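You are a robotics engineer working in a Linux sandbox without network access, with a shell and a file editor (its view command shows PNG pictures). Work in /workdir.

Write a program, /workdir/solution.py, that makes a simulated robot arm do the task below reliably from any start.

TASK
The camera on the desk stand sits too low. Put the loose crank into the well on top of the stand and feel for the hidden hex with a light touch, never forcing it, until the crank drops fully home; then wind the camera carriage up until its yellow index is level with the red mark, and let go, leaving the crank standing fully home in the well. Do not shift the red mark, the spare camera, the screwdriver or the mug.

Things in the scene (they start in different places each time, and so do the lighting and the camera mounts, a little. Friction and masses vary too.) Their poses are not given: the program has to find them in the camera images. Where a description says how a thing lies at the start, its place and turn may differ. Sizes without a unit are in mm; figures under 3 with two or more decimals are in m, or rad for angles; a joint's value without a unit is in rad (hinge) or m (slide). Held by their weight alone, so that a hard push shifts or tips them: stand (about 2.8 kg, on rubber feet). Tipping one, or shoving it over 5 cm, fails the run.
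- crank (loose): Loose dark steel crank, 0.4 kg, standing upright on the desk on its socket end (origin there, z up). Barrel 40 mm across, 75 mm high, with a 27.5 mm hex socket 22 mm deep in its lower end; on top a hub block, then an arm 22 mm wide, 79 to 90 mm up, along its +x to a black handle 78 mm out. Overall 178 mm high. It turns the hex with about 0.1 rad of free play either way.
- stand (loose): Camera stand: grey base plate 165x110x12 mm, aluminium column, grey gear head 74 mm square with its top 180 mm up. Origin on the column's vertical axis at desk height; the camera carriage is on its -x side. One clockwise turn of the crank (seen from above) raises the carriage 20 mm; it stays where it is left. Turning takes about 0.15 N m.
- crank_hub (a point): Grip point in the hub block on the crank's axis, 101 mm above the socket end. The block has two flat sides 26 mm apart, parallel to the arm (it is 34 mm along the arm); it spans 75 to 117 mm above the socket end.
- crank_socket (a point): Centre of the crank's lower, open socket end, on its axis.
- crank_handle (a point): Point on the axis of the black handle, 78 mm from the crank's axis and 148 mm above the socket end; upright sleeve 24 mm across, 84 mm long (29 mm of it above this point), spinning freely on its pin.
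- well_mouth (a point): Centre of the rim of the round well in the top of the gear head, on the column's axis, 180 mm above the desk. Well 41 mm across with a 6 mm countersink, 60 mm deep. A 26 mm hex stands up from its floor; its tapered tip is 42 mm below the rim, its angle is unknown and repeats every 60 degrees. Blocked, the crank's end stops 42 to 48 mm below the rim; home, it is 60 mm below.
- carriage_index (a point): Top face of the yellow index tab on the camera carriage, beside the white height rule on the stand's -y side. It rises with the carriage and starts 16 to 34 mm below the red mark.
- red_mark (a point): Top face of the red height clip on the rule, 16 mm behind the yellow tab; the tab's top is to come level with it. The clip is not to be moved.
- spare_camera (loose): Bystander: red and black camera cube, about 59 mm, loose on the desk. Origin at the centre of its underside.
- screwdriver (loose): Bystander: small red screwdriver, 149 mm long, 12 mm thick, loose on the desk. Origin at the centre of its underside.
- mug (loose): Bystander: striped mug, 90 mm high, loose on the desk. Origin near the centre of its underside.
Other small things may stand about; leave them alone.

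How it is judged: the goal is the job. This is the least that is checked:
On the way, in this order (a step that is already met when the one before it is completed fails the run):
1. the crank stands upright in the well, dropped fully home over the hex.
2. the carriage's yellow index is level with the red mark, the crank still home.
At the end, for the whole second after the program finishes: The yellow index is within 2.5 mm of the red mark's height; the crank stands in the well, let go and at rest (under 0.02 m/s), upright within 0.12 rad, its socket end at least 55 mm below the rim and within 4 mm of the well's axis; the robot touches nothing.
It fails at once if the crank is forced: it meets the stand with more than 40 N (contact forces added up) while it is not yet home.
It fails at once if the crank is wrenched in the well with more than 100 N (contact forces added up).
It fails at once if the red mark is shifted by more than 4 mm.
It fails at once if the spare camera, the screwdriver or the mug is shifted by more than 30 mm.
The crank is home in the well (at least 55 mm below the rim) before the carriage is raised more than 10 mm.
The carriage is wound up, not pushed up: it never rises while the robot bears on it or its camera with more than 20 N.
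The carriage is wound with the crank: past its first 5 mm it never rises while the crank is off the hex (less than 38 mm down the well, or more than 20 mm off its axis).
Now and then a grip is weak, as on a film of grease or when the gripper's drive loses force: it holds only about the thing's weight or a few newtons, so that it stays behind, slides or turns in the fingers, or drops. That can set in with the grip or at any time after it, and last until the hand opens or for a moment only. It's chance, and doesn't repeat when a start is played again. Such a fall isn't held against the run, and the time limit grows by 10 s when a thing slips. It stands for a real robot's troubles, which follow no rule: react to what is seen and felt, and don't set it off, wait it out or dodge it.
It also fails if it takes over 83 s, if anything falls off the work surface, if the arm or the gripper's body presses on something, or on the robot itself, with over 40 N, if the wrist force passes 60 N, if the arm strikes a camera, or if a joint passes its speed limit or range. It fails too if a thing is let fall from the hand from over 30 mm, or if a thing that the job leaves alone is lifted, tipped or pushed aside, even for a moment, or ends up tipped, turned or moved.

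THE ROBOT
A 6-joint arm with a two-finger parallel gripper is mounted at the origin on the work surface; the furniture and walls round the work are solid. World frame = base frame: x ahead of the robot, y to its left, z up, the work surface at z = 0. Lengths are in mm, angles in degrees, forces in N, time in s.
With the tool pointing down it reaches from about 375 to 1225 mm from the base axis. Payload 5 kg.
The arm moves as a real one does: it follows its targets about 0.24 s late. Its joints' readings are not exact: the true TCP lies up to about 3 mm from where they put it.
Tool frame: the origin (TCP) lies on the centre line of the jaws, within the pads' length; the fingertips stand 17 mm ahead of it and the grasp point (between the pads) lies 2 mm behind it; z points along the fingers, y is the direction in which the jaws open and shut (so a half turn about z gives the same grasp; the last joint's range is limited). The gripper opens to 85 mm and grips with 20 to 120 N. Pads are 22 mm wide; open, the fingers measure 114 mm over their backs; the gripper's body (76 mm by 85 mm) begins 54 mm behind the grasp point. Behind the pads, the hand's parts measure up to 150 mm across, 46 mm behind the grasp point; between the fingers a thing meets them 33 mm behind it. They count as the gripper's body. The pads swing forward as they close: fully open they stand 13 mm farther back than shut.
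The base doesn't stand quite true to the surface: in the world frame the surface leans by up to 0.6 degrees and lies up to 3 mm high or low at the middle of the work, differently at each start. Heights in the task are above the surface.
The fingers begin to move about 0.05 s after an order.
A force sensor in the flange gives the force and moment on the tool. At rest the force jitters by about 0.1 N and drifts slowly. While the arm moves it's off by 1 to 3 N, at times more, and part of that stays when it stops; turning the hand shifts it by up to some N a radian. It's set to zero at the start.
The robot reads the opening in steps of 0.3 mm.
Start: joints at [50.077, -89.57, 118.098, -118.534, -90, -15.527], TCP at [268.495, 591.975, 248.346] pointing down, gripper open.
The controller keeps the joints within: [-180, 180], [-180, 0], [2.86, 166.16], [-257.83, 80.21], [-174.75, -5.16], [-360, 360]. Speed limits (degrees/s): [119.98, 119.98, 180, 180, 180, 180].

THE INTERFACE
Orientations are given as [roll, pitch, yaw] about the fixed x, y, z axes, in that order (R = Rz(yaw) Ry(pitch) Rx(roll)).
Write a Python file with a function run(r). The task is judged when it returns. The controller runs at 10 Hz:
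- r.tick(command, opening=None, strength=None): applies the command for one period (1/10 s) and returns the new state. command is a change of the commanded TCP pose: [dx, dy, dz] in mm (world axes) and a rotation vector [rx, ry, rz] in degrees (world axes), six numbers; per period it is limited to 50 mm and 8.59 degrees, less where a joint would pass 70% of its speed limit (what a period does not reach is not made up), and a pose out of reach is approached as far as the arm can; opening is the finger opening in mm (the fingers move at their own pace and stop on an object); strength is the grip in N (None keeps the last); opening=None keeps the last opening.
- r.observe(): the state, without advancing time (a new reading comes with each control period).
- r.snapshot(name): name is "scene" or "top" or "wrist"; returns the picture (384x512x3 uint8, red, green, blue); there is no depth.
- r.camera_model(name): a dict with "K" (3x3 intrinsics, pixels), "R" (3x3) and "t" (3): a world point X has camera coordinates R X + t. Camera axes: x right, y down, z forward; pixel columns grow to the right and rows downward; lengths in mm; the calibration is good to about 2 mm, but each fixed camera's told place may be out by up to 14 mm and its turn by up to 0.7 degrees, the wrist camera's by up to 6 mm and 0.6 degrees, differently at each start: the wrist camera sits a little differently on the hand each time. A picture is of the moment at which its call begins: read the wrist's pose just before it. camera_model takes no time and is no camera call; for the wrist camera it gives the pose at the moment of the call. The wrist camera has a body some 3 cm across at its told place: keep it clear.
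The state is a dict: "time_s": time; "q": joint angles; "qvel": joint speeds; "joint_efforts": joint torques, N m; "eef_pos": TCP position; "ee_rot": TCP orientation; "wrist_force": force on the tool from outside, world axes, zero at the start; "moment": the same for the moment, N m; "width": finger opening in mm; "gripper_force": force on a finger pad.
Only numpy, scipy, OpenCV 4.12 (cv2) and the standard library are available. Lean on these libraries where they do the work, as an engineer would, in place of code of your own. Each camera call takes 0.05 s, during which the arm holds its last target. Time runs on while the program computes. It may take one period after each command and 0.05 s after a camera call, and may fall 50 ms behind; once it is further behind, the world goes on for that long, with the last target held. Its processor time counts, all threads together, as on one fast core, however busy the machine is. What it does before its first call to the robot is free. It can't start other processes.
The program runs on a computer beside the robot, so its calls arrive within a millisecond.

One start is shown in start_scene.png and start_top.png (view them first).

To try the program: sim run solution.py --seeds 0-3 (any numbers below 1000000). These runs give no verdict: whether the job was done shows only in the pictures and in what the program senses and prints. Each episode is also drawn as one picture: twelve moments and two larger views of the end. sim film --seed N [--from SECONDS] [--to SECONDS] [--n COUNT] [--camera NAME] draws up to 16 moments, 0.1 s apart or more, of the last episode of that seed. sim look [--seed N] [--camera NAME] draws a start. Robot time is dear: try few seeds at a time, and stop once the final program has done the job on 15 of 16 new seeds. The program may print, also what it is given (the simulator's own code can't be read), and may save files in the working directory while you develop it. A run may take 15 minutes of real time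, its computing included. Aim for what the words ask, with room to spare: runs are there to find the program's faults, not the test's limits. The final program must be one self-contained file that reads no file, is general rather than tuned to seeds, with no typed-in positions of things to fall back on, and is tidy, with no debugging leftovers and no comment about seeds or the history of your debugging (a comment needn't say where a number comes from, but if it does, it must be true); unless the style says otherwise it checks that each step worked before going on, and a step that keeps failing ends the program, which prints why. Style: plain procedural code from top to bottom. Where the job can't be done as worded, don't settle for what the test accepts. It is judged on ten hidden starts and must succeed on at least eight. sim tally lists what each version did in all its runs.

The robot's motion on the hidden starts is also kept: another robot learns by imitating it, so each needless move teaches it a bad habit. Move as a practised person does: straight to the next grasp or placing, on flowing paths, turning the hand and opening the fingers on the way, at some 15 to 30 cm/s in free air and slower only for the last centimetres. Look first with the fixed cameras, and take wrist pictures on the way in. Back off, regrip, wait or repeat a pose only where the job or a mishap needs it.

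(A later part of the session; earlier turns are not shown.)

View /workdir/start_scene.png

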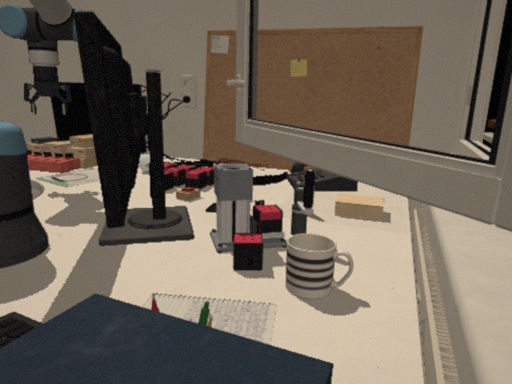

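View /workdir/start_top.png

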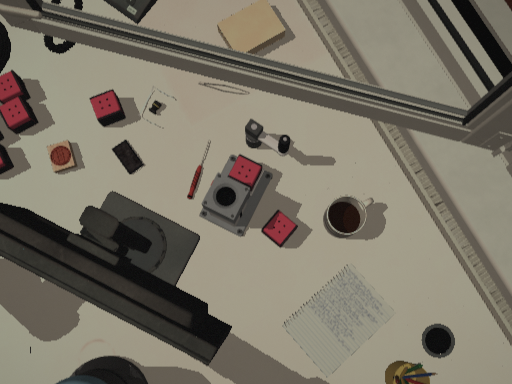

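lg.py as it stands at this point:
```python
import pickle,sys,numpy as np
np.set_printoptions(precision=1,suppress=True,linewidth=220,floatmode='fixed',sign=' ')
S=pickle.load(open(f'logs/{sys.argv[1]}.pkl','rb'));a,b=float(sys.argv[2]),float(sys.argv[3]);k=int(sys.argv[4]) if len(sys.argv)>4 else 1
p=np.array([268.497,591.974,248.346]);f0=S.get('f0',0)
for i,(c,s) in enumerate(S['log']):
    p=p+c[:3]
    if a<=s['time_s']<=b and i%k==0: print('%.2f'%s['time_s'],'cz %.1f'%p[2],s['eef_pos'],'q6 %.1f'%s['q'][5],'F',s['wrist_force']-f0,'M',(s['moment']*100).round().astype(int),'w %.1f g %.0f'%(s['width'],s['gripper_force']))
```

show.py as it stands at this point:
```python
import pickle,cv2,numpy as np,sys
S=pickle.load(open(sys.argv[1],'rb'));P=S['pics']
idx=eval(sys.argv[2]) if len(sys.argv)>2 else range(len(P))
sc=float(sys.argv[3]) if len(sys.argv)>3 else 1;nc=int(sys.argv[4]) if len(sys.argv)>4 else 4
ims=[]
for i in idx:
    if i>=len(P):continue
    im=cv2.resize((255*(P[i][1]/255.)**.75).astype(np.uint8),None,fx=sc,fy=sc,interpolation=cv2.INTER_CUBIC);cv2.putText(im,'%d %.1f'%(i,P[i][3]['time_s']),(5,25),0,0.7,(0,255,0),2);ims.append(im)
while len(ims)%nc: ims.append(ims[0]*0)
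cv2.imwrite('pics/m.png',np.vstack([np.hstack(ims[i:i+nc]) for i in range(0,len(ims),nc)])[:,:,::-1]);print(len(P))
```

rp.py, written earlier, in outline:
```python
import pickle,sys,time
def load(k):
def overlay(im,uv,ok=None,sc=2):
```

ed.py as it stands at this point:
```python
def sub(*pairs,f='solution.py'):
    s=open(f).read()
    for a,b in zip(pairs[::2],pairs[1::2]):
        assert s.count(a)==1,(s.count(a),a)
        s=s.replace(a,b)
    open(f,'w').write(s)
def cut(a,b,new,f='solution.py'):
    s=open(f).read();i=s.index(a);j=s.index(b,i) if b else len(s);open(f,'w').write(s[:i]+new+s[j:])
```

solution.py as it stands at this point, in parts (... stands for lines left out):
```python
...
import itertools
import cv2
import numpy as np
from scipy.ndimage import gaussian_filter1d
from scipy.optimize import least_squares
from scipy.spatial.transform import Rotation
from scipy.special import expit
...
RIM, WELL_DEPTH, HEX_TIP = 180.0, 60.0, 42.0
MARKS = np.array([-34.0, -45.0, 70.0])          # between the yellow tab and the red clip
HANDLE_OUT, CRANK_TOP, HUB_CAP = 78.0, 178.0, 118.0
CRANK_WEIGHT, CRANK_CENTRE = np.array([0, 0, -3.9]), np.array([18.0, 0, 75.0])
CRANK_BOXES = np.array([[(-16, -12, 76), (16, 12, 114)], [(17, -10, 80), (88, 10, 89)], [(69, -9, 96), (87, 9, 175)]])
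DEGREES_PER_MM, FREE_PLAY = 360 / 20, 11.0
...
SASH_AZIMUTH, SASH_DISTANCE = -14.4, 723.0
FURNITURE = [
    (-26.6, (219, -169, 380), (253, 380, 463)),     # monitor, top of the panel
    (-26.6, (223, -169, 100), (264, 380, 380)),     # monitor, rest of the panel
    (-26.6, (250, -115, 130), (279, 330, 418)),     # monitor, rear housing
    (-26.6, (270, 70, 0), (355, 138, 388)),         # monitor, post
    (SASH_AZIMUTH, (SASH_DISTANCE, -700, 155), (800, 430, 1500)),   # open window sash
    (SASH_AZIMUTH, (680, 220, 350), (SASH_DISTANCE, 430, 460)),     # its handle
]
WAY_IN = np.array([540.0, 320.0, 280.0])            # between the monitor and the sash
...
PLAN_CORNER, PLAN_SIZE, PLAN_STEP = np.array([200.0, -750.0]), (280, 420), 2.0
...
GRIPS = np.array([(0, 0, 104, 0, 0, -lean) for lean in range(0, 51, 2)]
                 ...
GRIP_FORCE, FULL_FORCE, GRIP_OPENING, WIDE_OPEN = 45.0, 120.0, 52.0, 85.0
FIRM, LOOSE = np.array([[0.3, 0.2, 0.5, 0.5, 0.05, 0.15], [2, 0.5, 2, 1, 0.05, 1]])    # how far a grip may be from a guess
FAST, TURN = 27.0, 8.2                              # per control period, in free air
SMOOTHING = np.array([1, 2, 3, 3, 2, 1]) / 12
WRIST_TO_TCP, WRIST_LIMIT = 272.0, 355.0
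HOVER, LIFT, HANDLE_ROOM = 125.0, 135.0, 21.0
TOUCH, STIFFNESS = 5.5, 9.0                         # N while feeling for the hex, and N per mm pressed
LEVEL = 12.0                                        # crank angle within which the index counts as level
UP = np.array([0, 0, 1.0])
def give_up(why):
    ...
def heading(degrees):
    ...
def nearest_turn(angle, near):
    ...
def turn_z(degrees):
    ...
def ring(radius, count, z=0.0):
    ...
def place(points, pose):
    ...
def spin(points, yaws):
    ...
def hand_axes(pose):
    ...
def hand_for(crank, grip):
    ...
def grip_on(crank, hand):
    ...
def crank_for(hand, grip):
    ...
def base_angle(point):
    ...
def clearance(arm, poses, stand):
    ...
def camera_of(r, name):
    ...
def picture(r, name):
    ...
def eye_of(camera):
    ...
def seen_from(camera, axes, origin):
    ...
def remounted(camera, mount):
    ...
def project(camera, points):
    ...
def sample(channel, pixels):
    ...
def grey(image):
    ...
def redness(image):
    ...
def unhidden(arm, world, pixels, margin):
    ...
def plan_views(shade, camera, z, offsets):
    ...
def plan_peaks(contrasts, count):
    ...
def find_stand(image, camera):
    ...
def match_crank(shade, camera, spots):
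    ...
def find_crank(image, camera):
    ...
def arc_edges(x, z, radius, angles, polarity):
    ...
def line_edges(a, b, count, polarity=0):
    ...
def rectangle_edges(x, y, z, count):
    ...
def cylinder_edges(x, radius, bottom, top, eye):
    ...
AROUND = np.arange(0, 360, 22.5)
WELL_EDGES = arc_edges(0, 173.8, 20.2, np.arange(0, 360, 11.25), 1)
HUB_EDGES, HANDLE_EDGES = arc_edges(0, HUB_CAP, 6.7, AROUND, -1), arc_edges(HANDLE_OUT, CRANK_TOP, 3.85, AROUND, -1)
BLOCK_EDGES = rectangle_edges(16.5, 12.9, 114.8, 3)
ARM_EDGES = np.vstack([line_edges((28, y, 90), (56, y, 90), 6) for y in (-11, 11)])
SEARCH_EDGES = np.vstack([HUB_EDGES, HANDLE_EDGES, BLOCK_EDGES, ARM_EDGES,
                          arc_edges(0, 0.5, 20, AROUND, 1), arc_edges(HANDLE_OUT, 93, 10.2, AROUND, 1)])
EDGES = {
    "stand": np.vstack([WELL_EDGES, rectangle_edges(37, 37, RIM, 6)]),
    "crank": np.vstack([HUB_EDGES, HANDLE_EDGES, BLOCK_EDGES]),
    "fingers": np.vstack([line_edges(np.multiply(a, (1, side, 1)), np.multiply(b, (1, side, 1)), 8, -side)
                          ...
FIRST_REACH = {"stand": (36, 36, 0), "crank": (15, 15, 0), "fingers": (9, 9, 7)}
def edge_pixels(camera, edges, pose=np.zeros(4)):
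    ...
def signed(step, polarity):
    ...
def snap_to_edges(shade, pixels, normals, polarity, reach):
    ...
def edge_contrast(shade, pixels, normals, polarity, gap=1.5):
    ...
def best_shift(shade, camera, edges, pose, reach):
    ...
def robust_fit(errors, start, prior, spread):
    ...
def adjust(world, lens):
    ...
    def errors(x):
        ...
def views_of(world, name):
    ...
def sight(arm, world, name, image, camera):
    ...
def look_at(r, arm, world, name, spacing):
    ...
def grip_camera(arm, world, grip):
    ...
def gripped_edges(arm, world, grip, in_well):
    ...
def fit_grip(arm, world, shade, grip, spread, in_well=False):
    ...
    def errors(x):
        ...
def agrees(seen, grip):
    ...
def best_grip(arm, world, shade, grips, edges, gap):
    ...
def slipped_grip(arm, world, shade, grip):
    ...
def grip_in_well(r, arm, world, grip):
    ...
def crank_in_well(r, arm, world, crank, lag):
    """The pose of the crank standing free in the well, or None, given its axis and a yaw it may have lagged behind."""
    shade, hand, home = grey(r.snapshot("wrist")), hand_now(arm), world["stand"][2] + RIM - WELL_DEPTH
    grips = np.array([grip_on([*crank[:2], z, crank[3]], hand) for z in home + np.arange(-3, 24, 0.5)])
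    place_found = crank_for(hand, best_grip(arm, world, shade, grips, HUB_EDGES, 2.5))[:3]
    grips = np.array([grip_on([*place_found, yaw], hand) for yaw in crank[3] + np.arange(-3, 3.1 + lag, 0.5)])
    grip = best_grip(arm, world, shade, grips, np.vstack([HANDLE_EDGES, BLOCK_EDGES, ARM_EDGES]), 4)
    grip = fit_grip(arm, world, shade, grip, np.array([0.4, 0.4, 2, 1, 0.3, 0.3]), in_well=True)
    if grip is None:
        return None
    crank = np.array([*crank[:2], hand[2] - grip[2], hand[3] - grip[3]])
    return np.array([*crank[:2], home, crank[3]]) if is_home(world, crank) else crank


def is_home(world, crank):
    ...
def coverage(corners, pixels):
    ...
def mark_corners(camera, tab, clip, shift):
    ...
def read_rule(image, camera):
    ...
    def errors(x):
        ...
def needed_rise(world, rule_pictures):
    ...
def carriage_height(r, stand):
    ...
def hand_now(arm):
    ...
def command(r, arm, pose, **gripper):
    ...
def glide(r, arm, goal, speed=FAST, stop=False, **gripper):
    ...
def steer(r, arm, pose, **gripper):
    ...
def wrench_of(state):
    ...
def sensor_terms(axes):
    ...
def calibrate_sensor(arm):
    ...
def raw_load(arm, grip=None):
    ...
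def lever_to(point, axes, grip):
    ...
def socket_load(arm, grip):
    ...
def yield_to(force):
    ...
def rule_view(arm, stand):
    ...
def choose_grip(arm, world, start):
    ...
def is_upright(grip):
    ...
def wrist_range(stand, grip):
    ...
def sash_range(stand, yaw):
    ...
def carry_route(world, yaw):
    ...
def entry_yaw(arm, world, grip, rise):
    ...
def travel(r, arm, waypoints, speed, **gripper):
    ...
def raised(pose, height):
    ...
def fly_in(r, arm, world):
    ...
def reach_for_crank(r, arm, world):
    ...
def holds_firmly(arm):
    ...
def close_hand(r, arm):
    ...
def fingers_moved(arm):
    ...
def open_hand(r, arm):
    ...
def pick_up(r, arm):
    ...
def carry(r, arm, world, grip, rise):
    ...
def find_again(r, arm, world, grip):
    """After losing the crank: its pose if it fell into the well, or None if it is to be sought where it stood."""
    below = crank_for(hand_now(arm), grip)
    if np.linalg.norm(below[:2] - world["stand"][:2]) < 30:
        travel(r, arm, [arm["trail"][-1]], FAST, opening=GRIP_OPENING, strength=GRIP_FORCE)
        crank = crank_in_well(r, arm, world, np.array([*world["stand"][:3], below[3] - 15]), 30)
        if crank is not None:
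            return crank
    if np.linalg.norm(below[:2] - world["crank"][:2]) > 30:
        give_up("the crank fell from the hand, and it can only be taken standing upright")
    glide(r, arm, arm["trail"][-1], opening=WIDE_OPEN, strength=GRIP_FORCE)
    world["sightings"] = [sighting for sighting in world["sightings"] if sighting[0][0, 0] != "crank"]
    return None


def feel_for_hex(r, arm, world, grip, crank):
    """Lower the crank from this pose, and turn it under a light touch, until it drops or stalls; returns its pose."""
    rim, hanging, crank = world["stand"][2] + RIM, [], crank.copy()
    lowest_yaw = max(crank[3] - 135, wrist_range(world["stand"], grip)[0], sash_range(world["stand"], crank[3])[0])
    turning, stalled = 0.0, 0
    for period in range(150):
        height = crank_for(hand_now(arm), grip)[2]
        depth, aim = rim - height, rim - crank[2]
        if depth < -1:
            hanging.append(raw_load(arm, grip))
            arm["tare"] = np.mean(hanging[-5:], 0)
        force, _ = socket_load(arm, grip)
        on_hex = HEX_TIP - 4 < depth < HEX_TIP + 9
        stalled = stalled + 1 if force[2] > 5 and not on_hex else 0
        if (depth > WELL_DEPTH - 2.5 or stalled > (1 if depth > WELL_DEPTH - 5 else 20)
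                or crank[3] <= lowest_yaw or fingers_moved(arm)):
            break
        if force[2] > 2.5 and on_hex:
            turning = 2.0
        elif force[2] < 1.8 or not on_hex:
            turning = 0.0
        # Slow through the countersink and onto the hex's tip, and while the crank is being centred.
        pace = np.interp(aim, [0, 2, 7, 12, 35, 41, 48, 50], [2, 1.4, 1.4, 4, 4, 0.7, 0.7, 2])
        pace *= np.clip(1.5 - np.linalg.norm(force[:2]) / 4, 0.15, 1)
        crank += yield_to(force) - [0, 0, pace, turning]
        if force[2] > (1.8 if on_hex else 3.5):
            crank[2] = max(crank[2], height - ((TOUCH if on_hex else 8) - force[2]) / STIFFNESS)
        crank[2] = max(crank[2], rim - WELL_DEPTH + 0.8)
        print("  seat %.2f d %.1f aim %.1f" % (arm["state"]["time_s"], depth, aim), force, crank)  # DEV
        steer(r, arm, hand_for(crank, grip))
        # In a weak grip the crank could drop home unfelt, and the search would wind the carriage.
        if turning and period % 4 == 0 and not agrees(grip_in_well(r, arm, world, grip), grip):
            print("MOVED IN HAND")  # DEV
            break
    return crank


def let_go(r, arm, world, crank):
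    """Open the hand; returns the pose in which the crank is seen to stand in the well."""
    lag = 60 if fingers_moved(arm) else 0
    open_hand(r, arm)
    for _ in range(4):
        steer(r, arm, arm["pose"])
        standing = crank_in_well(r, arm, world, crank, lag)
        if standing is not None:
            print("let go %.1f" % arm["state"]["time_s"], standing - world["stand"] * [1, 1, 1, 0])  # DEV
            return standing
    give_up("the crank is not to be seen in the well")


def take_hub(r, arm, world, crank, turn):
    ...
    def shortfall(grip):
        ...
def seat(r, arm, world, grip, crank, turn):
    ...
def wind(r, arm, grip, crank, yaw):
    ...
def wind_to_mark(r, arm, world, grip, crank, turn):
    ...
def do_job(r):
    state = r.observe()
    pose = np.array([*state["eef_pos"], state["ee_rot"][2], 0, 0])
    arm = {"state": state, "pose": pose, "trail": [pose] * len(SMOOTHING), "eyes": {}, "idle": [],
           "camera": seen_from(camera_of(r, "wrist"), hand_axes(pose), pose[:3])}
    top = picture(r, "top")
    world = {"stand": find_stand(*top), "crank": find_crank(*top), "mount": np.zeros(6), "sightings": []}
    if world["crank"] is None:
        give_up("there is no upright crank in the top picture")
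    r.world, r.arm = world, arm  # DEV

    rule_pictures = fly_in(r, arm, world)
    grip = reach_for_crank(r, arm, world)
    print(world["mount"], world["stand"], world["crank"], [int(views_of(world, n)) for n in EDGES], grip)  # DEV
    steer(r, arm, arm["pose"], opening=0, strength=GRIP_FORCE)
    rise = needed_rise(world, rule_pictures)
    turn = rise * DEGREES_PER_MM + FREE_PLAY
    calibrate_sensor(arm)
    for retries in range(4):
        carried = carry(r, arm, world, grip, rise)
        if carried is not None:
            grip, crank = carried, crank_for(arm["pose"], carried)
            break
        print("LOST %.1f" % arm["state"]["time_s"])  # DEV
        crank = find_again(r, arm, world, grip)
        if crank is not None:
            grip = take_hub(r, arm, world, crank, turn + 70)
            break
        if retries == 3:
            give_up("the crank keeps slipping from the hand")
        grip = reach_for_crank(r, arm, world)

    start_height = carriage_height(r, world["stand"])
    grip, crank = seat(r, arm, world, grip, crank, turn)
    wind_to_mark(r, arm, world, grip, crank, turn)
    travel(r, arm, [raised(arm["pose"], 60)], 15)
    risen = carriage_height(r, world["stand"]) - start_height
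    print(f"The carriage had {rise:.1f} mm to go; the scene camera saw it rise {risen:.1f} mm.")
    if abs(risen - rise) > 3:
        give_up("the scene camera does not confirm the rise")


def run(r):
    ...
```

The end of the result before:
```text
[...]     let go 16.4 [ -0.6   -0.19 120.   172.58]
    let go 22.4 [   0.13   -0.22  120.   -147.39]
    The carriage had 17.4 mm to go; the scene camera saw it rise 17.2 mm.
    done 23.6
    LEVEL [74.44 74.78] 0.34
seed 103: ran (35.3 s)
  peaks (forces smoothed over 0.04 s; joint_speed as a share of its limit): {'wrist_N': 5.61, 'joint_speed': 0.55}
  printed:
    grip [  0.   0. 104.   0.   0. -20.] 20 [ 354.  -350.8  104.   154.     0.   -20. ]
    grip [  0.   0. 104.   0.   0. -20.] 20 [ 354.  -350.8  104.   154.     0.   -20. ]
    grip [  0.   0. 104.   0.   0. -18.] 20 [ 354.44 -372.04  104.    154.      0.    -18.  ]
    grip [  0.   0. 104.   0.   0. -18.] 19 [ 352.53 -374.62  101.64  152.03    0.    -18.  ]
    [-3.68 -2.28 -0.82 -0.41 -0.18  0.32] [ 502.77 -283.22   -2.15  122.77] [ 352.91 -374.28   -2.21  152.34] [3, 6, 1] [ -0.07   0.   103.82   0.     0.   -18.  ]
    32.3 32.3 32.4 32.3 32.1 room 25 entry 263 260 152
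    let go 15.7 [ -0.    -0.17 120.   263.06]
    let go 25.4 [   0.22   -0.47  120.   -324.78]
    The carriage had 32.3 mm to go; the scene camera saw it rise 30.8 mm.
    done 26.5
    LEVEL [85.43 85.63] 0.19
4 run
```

```bash
cd /workdir && awk '/^seed 100:/,/^seed 102:/' out.txt | cut -c1-130 | tail -n +8 | awk '!/seat/ || NR%2==0'; python lg.py 100 22 26;  python show.py logs/100.pkl "range(-8,0)" 0.9 4
```

View /workdir/pics/m.png

```text
    [ 0.06 -6.24  0.24  0.57  0.03  0.29] [ 503.64 -254.44    0.26  122.11] [ 466.32 -478.8     3.03   73.43] [3, 3, 1] [  0.   0.
    28.0 28.5 29.0 29.5 29.7 entry 205 202 73
    fit 8.45 [ -1.56   0.24 106.74  -0.65  -0.03  -0.17] 1.0 0.69 25.3 45
    fit 8.70 [ -1.92   0.19 106.46  -0.21  -0.1   -0.6 ] 1.0 0.88 25.3 45
    fit 8.95 [ -1.89   0.17 106.46  -0.17  -0.09  -0.63] 1.0 0.88 25.3 45
    fit 9.20 [ -1.95   0.18 106.34  -0.26  -0.11  -0.57] 1.0 0.92 25.3 45
    fit 9.45 [ -1.9    0.19 106.44  -0.21  -0.1   -0.62] 1.0 0.9 25.3 44
    fit 9.70 [ -1.88   0.24 106.44  -0.24  -0.1   -0.64] 1.0 0.88 25.3 44
    fit 9.95 [ -1.95   0.19 106.38  -0.25  -0.1   -0.58] 1.0 0.9 25.3 44
    fit 10.20 [ -1.9    0.21 106.58  -0.15  -0.08  -0.63] 1.0 0.88 25.3 44
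    fit 10.45 [ -2.16   0.18 106.11  -0.46  -0.09  -0.37] 1.0 0.92 25.3 44
    fit 10.70 [ -2.26   0.13 106.07  -0.48  -0.1   -0.29] 1.0 0.92 25.3 44
    fit 11.05 [ -2.3    0.1  106.24  -0.34  -0.11  -0.26] 0.94 0.85 25.3 44
    fit 11.30 [ -2.04   0.11 106.63  -0.13  -0.11  -0.52] 0.88 0.8 25.3 44
    fit 11.55 [ -1.96   0.17 106.55  -0.11  -0.06  -0.58] 0.88 0.82 25.3 44
    fit 11.80 [ -2.22   0.13 106.55  -0.2   -0.09  -0.36] 0.94 0.85 25.3 44
      seat 12.10 d -10.0 aim -7.9 [-0.01 -0.03 -0.26] [ 503.57 -254.44  186.19  205.18]
      seat 12.30 d -7.7 aim -3.9 [-0.01  0.03  0.37] [ 503.57 -254.44  182.19  205.18]
      seat 12.50 d -4.1 aim 0.1 [-0.01 -0.02 -0.54] [ 503.57 -254.44  178.21  205.18]
      seat 12.70 d -0.2 aim 3.5 [-0.    0.01 -0.37] [ 503.57 -254.44  175.41  205.18]
      seat 12.90 d 3.3 aim 6.3 [-0.02 -0.02 -0.85] [ 503.57 -254.44  172.61  205.18]
      seat 13.10 d 6.2 aim 9.4 [-0.02  0.    0.61] [ 503.57 -254.44  168.23  205.18]
      seat 13.30 d 9.6 aim 16.0 [-0.01  0.01 -0.43] [ 503.57 -254.44  160.23  205.18]
      seat 13.50 d 15.6 aim 24.0 [-0.03 -0.   -0.51] [ 503.57 -254.44  152.23  205.18]
      seat 13.70 d 23.3 aim 32.0 [0.01 0.   0.33] [ 503.57 -254.44  144.23  205.18]
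      seat 13.90 d 31.2 aim 39.5 [-0.01 -0.01 -0.59] [ 503.57 -254.44  139.25  205.18]
      seat 14.10 d 38.1 aim 41.7 [ 0.03 -0.   -0.14] [ 503.57 -254.44  137.85  205.18]
      seat 14.30 d 41.4 aim 43.1 [-0.02 -0.02 -0.31] [ 503.57 -254.44  136.45  205.18]
      seat 14.50 d 43.2 aim 44.5 [-0.01 -0.03  0.03] [ 503.57 -254.44  135.05  205.18]
      seat 14.70 d 44.6 aim 45.9 [0.31 0.56 1.23] [ 503.57 -254.44  133.65  205.18]
    fit 14.90 [ -2.2    0.04 106.47  -0.29  -0.18  -0.52] 0.88 0.95 25.3 45
      seat 15.05 d 46.1 aim 45.9 [ 1.48  2.2  -0.68] [ 503.65 -254.25  133.77  203.18]
      seat 15.25 d 46.3 aim 47.1 [1.37 2.44 0.12] [ 503.74 -254.1   132.64  203.18]
      seat 15.45 d 47.2 aim 48.2 [1.19 2.34 1.13] [ 503.82 -253.94  131.38  203.18]
      seat 15.65 d 48.3 aim 48.1 [0.93 1.98 2.82] [ 503.89 -253.81  131.65  201.18]
    fit 15.75 [ -2.17   0.   106.44  -0.27  -0.18  -0.53] 0.94 0.95 25.3 45
      seat 15.75 d 48.5 aim 48.6 [0.77 1.78 2.67] [ 503.91 -253.76  131.42  199.18]
      seat 16.00 d 48.8 aim 49.0 [0.39 1.84 3.09] [ 503.94 -253.65  131.2   195.18]
    fit 16.20 [ -2.14   0.02 106.44  -0.35  -0.19  -0.46] 0.94 0.95 25.3 45
      seat 16.35 d 49.0 aim 49.0 [-0.11  1.77  5.84] [ 503.94 -253.47  131.32  189.18]
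      seat 16.55 d 49.0 aim 48.9 [0.02 1.31 5.1 ] [ 503.93 -253.4   131.25  185.18]
    fit 16.65 [ -2.08   0.11 106.42  -0.36  -0.16  -0.48] 0.94 0.89 25.3 45
      seat 16.65 d 49.0 aim 49.0 [0.15 1.11 4.58] [ 503.94 -253.37  131.19  183.18]
      seat 16.90 d 49.0 aim 49.1 [0.16 1.14 5.16] [ 503.94 -253.32  131.24  179.18]
    fit 17.10 [ -2.21   0.04 106.22  -0.46  -0.17  -0.35] 0.88 0.92 25.3 45
      seat 17.25 d 49.0 aim 49.0 [0.38 0.83 3.97] [ 503.96 -253.26  131.12  173.18]
      seat 17.45 d 49.0 aim 49.1 [0.44 0.99 5.53] [ 503.98 -253.23  131.28  169.18]
    fit 17.55 [ -2.26   0.01 106.25  -0.45  -0.17  -0.31] 0.94 0.97 25.3 45
      seat 17.55 d 49.0 aim 49.0 [0.41 1.02 5.33] [ 503.99 -253.2   131.25  167.18]
      seat 17.80 d 49.0 aim 49.0 [0.66 0.77 5.18] [ 504.01 -253.17  131.25  163.18]
    fit 18.00 [ -2.2    0.04 106.14  -0.51  -0.18  -0.37] 1.0 1.0 25.3 45
      seat 18.15 d 49.0 aim 49.0 [0.68 0.88 4.39] [ 504.05 -253.12  131.15  157.18]
      seat 18.35 d 49.0 aim 49.0 [0.73 0.83 5.41] [ 504.09 -253.09  131.26  153.18]
    fit 18.45 [ -2.17   0.05 106.1   -0.48  -0.17  -0.39] 1.0 0.97 25.3 45
      seat 18.45 d 49.0 aim 49.0 [0.75 0.73 4.03] [ 504.1  -253.07  131.11  151.18]
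      seat 18.70 d 49.0 aim 49.1 [0.85 0.68 4.4 ] [ 504.14 -253.05  131.14  147.18]
    fit 18.90 [ -2.19  -0.04 106.12  -0.44  -0.18  -0.36] 1.0 1.0 25.3 45
      seat 19.05 d 49.0 aim 49.1 [0.86 0.61 5.4 ] [ 504.19 -253.    131.24  141.18]
      seat 19.25 d 49.0 aim 49.1 [0.98 0.5  4.24] [ 504.23 -252.98  131.12  137.18]
    fit 19.35 [ -1.89   0.11 106.51  -0.2   -0.13  -0.67] 1.0 0.84 25.3 45
      seat 19.35 d 49.0 aim 49.1 [0.98 0.48 4.38] [ 504.25 -252.97  131.13  135.18]
      seat 19.60 d 49.0 aim 49.1 [0.93 0.47 4.43] [ 504.29 -252.95  131.12  131.18]
    fit 19.80 [ -1.84   0.16 106.59  -0.15  -0.1   -0.71] 1.0 0.84 25.3 45
      seat 19.95 d 49.0 aim 49.1 [0.99 0.33 5.56] [ 504.35 -252.93  131.25  125.18]
      seat 20.15 d 49.0 aim 49.1 [1.12 0.2  4.08] [ 504.39 -252.92  131.1   121.18]
    fit 20.25 [ -1.88   0.19 106.63  -0.16  -0.09  -0.71] 1.0 0.84 25.3 45
      seat 20.25 d 49.0 aim 49.2 [1.14 0.16 3.82] [ 504.42 -252.91  131.07  119.18]
      seat 20.50 d 49.0 aim 49.1 [0.96 0.24 4.93] [ 504.46 -252.9   131.16  115.18]
    fit 20.70 [ -1.86   0.11 106.55  -0.17  -0.13  -0.7 ] 1.0 0.84 25.3 45
      seat 20.85 d 49.0 aim 49.2 [1.16 0.01 3.95] [ 504.53 -252.9   131.06  109.18]
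      seat 21.05 d 49.0 aim 49.1 [ 1.03 -0.01  4.99] [ 504.57 -252.9   131.16  105.18]
    fit 21.15 [ -1.86   0.19 106.55  -0.2   -0.11  -0.71] 1.0 0.84 25.3 45
      seat 21.15 d 49.0 aim 49.1 [ 1.04 -0.04  4.66] [ 504.6  -252.9   131.12  103.18]
      seat 21.40 d 49.0 aim 49.1 [ 1.12 -0.11  3.34] [ 504.65 -252.9   130.98   99.18]
    fit 21.60 [ -1.86   0.19 106.55  -0.21  -0.12  -0.71] 1.0 0.84 25.3 45
      seat 21.75 d 49.1 aim 49.0 [ 1.05 -0.21  4.88] [ 504.71 -252.91  131.13   93.18]
      seat 21.95 d 49.0 aim 49.2 [ 1.26 -0.45  4.34] [ 504.77 -252.93  131.09   89.18]
    fit 22.05 [ -1.9    0.12 106.48  -0.22  -0.13  -0.69] 1.0 0.84 25.3 45
      seat 22.05 d 49.1 aim 49.2 [ 1.05 -0.35  5.08] [ 504.8  -252.94  131.16   87.18]
      seat 22.30 d 49.1 aim 49.1 [ 0.97 -0.36  4.33] [ 504.83 -252.96  131.07   83.18]
    fit 22.50 [ -1.88   0.18 106.47  -0.24  -0.12  -0.71] 1.0 0.84 25.3 45
      seat 22.65 d 49.1 aim 49.3 [ 1.   -0.5   5.24] [ 504.9  -252.99  131.17   77.18]
      seat 22.85 d 49.1 aim 49.0 [ 0.93 -0.58  6.11] [ 504.93 -253.01  131.25   73.18]
    fit 22.95 [ -1.95   0.11 106.35  -0.29  -0.16  -0.65] 1.0 0.87 25.3 45
      seat 22.95 d 49.1 aim 49.0 [ 1.21 -0.75  4.55] [ 504.97 -253.03  131.1    71.18]
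    fit 23.20 [ -2.01   0.14 106.26  -0.37  -0.16  -0.62] 1.0 0.89 25.3 45
    NOT HOME
    fit 23.55 [ -2.58   0.88 119.5   -3.2    0.16  -0.31] 0.94 0.49 51.9 0
    fit 23.70 [ -2.08   1.09 118.85  -3.46   0.     0.11] 1.0 0.53 52.1 0
    fit 23.85 [ -2.06   0.98 117.29  -3.65  -0.16  -0.22] 1.0 0.51 52.1 0
    fit 24.00 [ -2.27   0.95 117.02  -3.72  -0.23  -0.17] 1.0 0.49 52.1 0
    Stopped: the crank is not to be seen in the well
seed 102: ran (30.1 s)
22.05 cz 237.6 [ 504.7 -255.2  237.7] q6 -138.5 F [ 1.4  0.3  1.7] M [-41  22  20] w 25.3 g 45
22.20 cz 237.7 [ 504.7 -255.2  237.7] q6 -135.7 F [ 0.0 -0.4  1.7] M [-40  31  18] w 25.3 g 45
22.30 cz 237.7 [ 504.6 -255.2  237.7] q6 -134.1 F [ 0.9 -0.2  0.9] M [-40  28  20] w 25.3 g 45
22.40 cz 237.6 [ 504.6 -255.2  237.7] q6 -132.4 F [ 0.3  0.6  1.4] M [-42  27  20] w 25.3 g 45
22.50 cz 237.6 [ 504.5 -255.2  237.7] q6 -130.5 F [ 0.2 -0.5  0.4] M [-43  32  19] w 25.3 g 45
22.65 cz 237.5 [ 504.4 -255.2  237.7] q6 -127.8 F [ 0.5 -0.2  1.8] M [-42  32  19] w 25.3 g 45
22.75 cz 237.7 [ 504.4 -255.2  237.7] q6 -126.2 F [-0.0 -0.5  2.8] M [-40  40  19] w 25.3 g 45
22.85 cz 237.8 [ 504.3 -255.2  237.7] q6 -124.4 F [ 0.1  0.6  2.7] M [-43  36  19] w 25.3 g 45
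22.95 cz 237.8 [ 504.3 -255.1  237.7] q6 -122.5 F [-0.8 -0.0  1.1] M [-49  27  19] w 25.3 g 45
23.10 cz 237.6 [ 504.2 -255.1  237.7] q6 -119.8 F [-0.1 -0.6  0.6] M [-56  21  18] w 25.3 g 45
23.20 cz 237.6 [ 504.2 -255.1  237.7] q6 -118.2 F [-0.6  0.2 -0.6] M [-50  32  18] w 25.3 g 45
23.35 cz 237.6 [ 504.1 -255.0  237.6] q6 -115.7 F [ 1.2  0.3  0.5] M [-1  1  1] w 31.2 g 0
23.45 cz 237.6 [ 504.1 -255.0  237.6] q6 -114.8 F [-0.7  0.5  0.2] M [-1  1 -1] w 45.9 g 0
23.55 cz 237.6 [ 504.1 -255.0  237.6] q6 -114.3 F [-0.2  0.4  1.0] M [-2  1  1] w 51.9 g 0
23.70 cz 237.6 [ 504.1 -255.0  237.6] q6 -114.1 F [-0.0  0.1  0.5] M [-3  1  0] w 52.1 g 0
23.85 cz 237.6 [ 504.1 -255.0  237.6] q6 -114.0 F [ 0.4  0.3  0.5] M [-2  1  1] w 52.1 g 0
24.00 cz 237.6 [ 504.1 -255.0  237.6] q6 -114.0 F [ 0.1  0.4  0.2] M [-2  1  0] w 52.1 g 0
53
```

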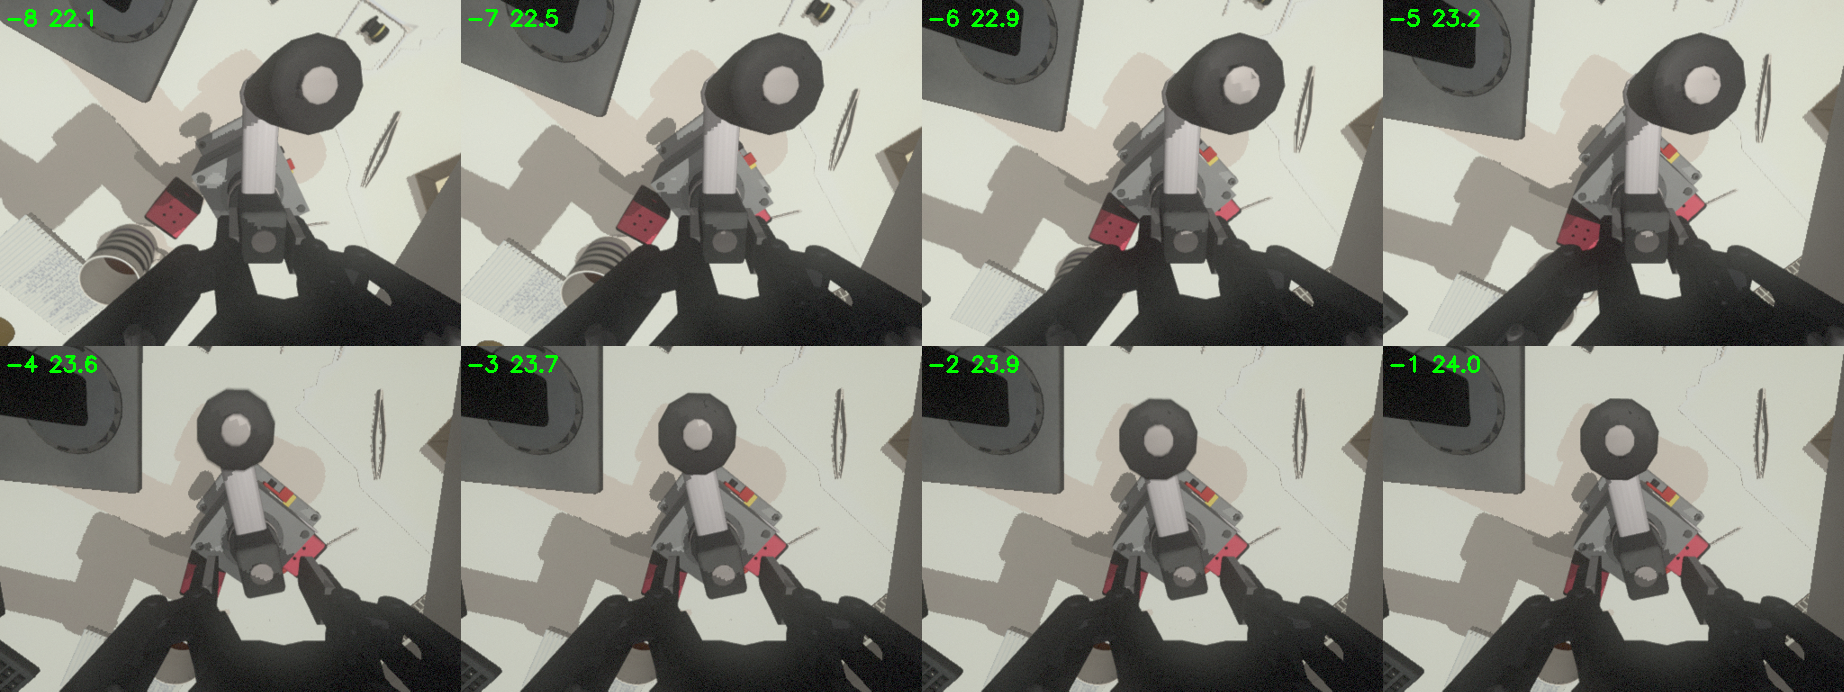

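```bash
cd /workdir && python - <<'E'
import pickle,numpy as np
for k in (100,101,2,13,11,10,22,7,18,0,3,4,8):
    S=pickle.load(open(f'logs/{k}.pkl','rb'));L=S['log']
    idx=[i for i,(c,s) in enumerate(L) if abs(c[5]+2)<0.01 and s['width']<30 and abs(c[2])<1.5]
    if not idx: print(k,'none');continue
    a=idx[0];b=a
    for i in idx:
        if i-b<8:b=i
    b=min(b,a+32)
    print(k,' '.join('%d'%round(100*(L[i][1]['moment'][2]-L[a-4][1]['moment'][2])) for i in range(a-2,b+6)))
    print('   z',' '.join('%.1f'%(L[a][1]['eef_pos'][2]-L[i][1]['eef_pos'][2]) for i in range(a-2,b+6)))
E
```

```text
100 1 2 1 2 3 2 2 2
   z -1.2 -0.6 0.0 0.3 0.3 0.5 0.9 1.4
101 2 4 12 16 3 5 2 1 1 -1 -1 -4 -6 -11 -10 -11 -10 -12 -12 -12 -22 -16 -17 -13 -13 -12
   z -1.0 -0.4 0.0 -0.0 -0.3 -0.4 -0.3 -0.3 -0.3 -0.3 -0.3 -0.3 -0.3 -0.3 -0.2 -0.2 -0.1 -0.1 -0.0 0.1 0.3 0.5 0.8 1.3 1.9 2.6
2 -1 3 2 6 5 2 6 4 4 2 4 4 3 2 2 4 3 6 6 5 4 5 3
   z -1.0 -0.4 0.0 0.1 0.0 -0.0 -0.0 -0.0 -0.0 -0.0 -0.0 0.0 0.0 0.1 0.1 0.2 0.3 0.5 0.7 1.0 1.6 2.2 2.9
13 0 0 2 3 2 2 4 6 5 6 6 7 5 4 4 3 3 3 3 -1 -4 -1 0 3 4 2
   z -0.6 -0.0 0.0 -0.1 -0.1 -0.1 -0.0 -0.0 -0.1 -0.1 -0.1 -0.1 -0.1 -0.0 0.0 0.0 0.1 0.1 0.2 0.3 0.4 0.7 1.0 1.5 2.1 2.8
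11 -9 -5 -6 -9 -8 -9 -7 -6 -7 -7 -6 -5 -5 -3 -9 -5 -3 -3 -3 -3
   z -0.2 0.1 0.0 -0.3 -0.4 -0.4 -0.3 -0.2 -0.2 -0.2 -0.1 -0.0 0.1 0.2 0.4 0.6 0.9 1.5 2.1 2.8
10 2 4 2 4 -1 1 8 5 7 7 5 3
   z -1.1 -0.4 0.0 0.2 0.0 0.1 0.3 0.5 0.8 1.2 1.8 2.5
22 -2 -3 -1 4 5 6 4 6 5
   z -0.5 -0.4 0.0 0.3 0.4 1.1 2.4 4.0 5.9
7 0 -3 -3 -4 -3 -2 0 1 2 4 5 6 7 9 9 9 10 8 10 7 7 7 7 7
   z -0.7 -0.1 0.0 -0.0 0.0 0.1 0.1 0.2 0.2 0.3 0.3 0.3 0.4 0.5 0.5 0.6 0.7 0.9 1.0 1.2 1.5 2.0 2.7 3.3
18 -5 -6 -6 -3 -4 -5 -4 -2 -1 2 -3 2 -1 2 1
   z -0.3 0.1 0.0 -0.2 -0.3 -0.3 -0.2 -0.1 -0.0 0.1 0.3 0.6 1.1 1.7 2.4
0 none
3 2 7 8 3 -1 -2 -4 0 -4 -1 2 4 5 6
   z -0.6 -0.0 0.0 -0.1 -0.1 -0.0 0.0 0.2 0.4 0.6 0.9 1.4 2.0 2.7
4 0 -1 -1 2 1 -1 -1 0 0 0 0
   z -0.6 -0.2 0.0 -0.0 0.0 0.2 0.3 0.6 1.1 1.7 2.4
8 -1 -1 -2 1 1 1 1 2 -1 0 1 2 2 2 1 1 1 0 0 1
   z -0.8 -0.1 0.0 -0.0 0.0 0.1 0.2 0.2 0.4 0.5 0.6 0.7 0.8 0.9 1.0 1.3 1.6 2.1 2.7 3.3
```

```bash
cd /workdir && cat > z6.py <<'E'
from rp import *
for k in sys.argv[1:]:
    S=load(k);L=S['log'];arm=S['arm'];st=S['world']['stand']
    if 'sensor' not in arm: continue
    idx=[i for i,(c,s) in enumerate(L) if abs(c[5]+2)<0.01 and s['width']<30 and abs(c[2])<1.5]
    if not idx: print(k,'none');continue
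    a=idx[0];b=a
    for i in idx:
        if i-b<12:b=i
    b=min(b,a+40)
    def ld(i): arm['state']=L[i][1];return raw_load(arm)
    tare=np.mean([ld(i) for i in range(a-26,a-21)],0);T=[]
    for i in range(a-2,b+8):
        l=ld(i)-tare;h=hand_now(arm);x,y,z=(np.r_[st[:2],st[2]+135]-(h[:3]-272*hand_axes(h)[:,2]))/1000
        f=[(l[4]+x*l[2])/z,(y*l[2]-l[3])/z];T.append(l[5]-(x*f[1]-y*f[0]))
    print(k,'tilt %d'%h[5],' '.join('%d'%round(100*t) for t in T))
E
python z6.py 100 101 102 103 2 13 11 10 22 7 18 3 4 8
```

```text
100 tilt 0 1 2 2 3 4 3 3 3 4 4 6 14 18 18 18 17 17 18 18 18 19 18 18 19 18 19 19 18 18 19 20 18 19 19 20 19 19 19 18 20 20 20 20 20 20 20 20 21 20 20
101 tilt -22 1 0 3 7 -2 2 -1 -1 0 -1 0 -2 -3 -8 -6 -6 -5 -8 -7 -8 -14 -12 -14 -10 -11 -11 -10 -10
102 tilt -3 0 0 -2 -1 -1 0 -1 0 -1 -1 0
103 none
2 tilt -8 -1 0 1 4 3 0 3 2 2 0 2 1 1 -1 0 2 0 -1 0 -1 -1 0 -2 -1 -1
13 tilt -28 1 1 1 3 2 1 1 3 1 2 0 2 -1 -3 -3 -4 -4 -5 -4 -7 -6 -8 -8 -7 -6 -9 -7 -7
11 tilt -26 2 3 4 3 2 0 2 2 -1 -1 -2 -2 -2 -3 -4 -4 -5 -5 -6 -5 -5 -4
10 tilt -22 -1 0 0 2 -1 0 1 -1 1 2 0 -1 -1 2
22 tilt -5 -8 -7 -6 -2 0 0 -1 1 0 1 0
7 tilt -20 1 -1 -1 0 1 1 2 2 1 1 2 2 2 2 2 1 2 2 1 0 0 1 0 1 -1 0
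18 tilt -9 1 3 2 3 1 -1 -1 1 1 3 -1 3 0 3 1 3 2
3 tilt -22 -2 -2 -2 -1 -1 -1 -3 -1 -2 -1 -1 -2 -2 -1 -2 -2
4 tilt 0 0 0 0 2 1 0 0 0 0 1 0 0 0
8 tilt 0 -1 0 -1 2 2 2 2 3 0 1 1 2 2 2 1 1 1 0 0 1 2 3
```

```bash
cd /workdir && cat > e3.py <<'E'
from ed import *
cut("def feel_for_hex","def let_go",'''def feel_for_hex(r, arm, world, grip, crank):
    """Lower the crank from this pose, and turn it under a light touch, until it drops or stalls; returns its pose."""
    rim, hanging, crank = world["stand"][2] + RIM, [], crank.copy()
    lowest_yaw = max(crank[3] - 90, wrist_range(world["stand"], grip)[0], sash_range(world["stand"], crank[3])[0])
    turning, drag, easing, stalled = 0.0, 0.0, 0, 0
    for period in range(150):
        _, _, height, yaw = crank_for(hand_now(arm), grip)
        depth, aim = rim - height, rim - crank[2]
        if depth < -1:
            hanging.append(raw_load(arm, grip))
            arm["tare"] = np.mean(hanging[-5:], 0)
        force, torque = socket_load(arm, grip)
        on_hex = HEX_TIP - 4 < depth < HEX_TIP + 9
        stalled = stalled + 1 if force[2] > 5 and not on_hex else 0
        if (depth > WELL_DEPTH - 2.5 or stalled > (1 if depth > WELL_DEPTH - 5 else 20)
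                or crank[3] <= lowest_yaw or fingers_moved(arm)):
            break
        if turning and torque - drag > 0.075:
            # The socket has caught the hex and friction on the flats holds it up: ease back into the free play.
            crank[3], easing = yaw + 4, 8
            print("EASE")  # DEV
        drag, easing = drag + 0.15 * (torque - drag), max(easing - 1, 0)
        if easing or force[2] < 1.8 or not on_hex:
            turning = 0.0
        elif force[2] > 2.5:
            turning = 2.0
        # Slow through the countersink and onto the hex's tip, and while the crank is being centred.
        pace = np.interp(aim, [0, 2, 7, 12, 35, 41, 48, 50], [2, 1.4, 1.4, 4, 4, 0.7, 0.7, 2])
        pace *= np.clip(1.5 - np.linalg.norm(force[:2]) / 4, 0.15, 1)
        crank += yield_to(force) - [0, 0, pace, turning]
        if force[2] > (1.8 if on_hex else 3.5):
            crank[2] = max(crank[2], height - ((TOUCH if on_hex else 8) - force[2]) / STIFFNESS)
        crank[2] = max(crank[2], rim - WELL_DEPTH + 0.8)
        print("  seat %.2f d %.1f aim %.1f" % (arm["state"]["time_s"], depth, aim), force, round(torque, 2), crank)  # DEV
        steer(r, arm, hand_for(crank, grip))
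        # In a weak grip the crank could drop home unfelt, and the search would then wind the carriage.
        if turning and period % 4 == 0 and not agrees(grip_in_well(r, arm, world, grip), grip):
            print("MOVED IN HAND")  # DEV
            break
    return crank


''')
sub('np.arange(-3, 3.1 + lag, 0.5)','np.arange(-FREE_PLAY, FREE_PLAY + 5 + lag, 0.5)',
'lag = 60 if fingers_moved(arm) else 0','lag = 50 if fingers_moved(arm) else 0',
'below[3] - 15]), 30)','below[3] - 10]), 10)',
'''    start_height = carriage_height(r, world["stand"])
    grip, crank = seat(r, arm, world, grip, crank, turn)
''','''    start_height, start_yaw = carriage_height(r, world["stand"]), crank[3]
    grip, crank = seat(r, arm, world, grip, crank, turn)
    if start_yaw - crank[3] > 70:
        # The search went on for more than a flat of the hex, so it may have wound the carriage already.
        turn -= DEGREES_PER_MM * max(carriage_height(r, world["stand"]) - start_height, 0)
''')
E
python e3.py; cat > z7.py <<'E'
from rp import *
class F:
    def __init__(s,p):s.p=p
    def snapshot(s,n):return s.p[1]
for k in sys.argv[1:]:
    S=load(k);arm,w=S['arm'],S['world'];P=S['pics'];seen=False
    for p in P:
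        seen|=p[0]=='scene'
        s=p[3]
        if not(seen and p[0]=='wrist' and 40<s['width']<60): continue
        arm['state']=s;h=hand_now(arm);out=[]
        for y in (0,180):
          for lag in (0,50):
            c=crank_in_well(F(p),arm,w,np.r_[w['stand'][:2]+[.3,.3],0,h[3]-y],lag)
            if c is not None: out.append((c-np.r_[w['stand'][:3],h[3]-y])[2:])
        print(k,'%.1f'%s['time_s'],*out)
E
python z7.py 100 101 102 103 2 10 11 13 22 | grep -v ^fit
```

```text
100 23.6 [120.     9.81] [120.    23.29]
100 23.7 [120.    22.84] [120.    14.21] [120.    23.64]
100 23.9 [120.    13.65] [120.    13.65] [120.    12.87] [120.    23.92]
100 24.0 [120.    13.74] [120.    13.74] [120.    13.48] [120.    23.35]
101 16.5 [120.     0.16] [120.     0.16]
101 23.9 [120.     2.76] [120.     2.76]
102 16.4 [120.     0.23] [120.     0.23] [120.    -2.39] [120.    -2.39]
102 22.4 [120.     4.35] [120.     4.35] [120.     3.07] [120.     3.07]
103 15.7 [120.    0.2] [120.    0.2] [120.     0.82] [120.     0.82]
103 25.4 [120.     4.38] [120.     4.38] [120.     1.69] [120.     1.69]
2 17.6 [120.   54.6] [120.    -0.34] [120.    -0.34]
2 45.8 [120.    2.5] [120.    2.5]
10 15.7 [120.    -1.83] [120.    -1.83]
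10 23.2 [120.    28.55] [120.     3.31] [120.     3.31]
11 16.1 [120.     7.92] [120.     7.92]
11 22.6 [120.     3.98] [120.     3.98]
13 17.1 [120.    -1.46] [120.    -1.46]
13 29.2 [120.     2.95] [120.     2.95] [120.    3.3] [120.    3.3]
22 15.3 [120.     0.11] [120.     0.11] [120.    -1.16] [120.    -1.16]
22 21.7 [120.    4.6] [120.    4.6] [120.     5.59] [120.     5.59]
```

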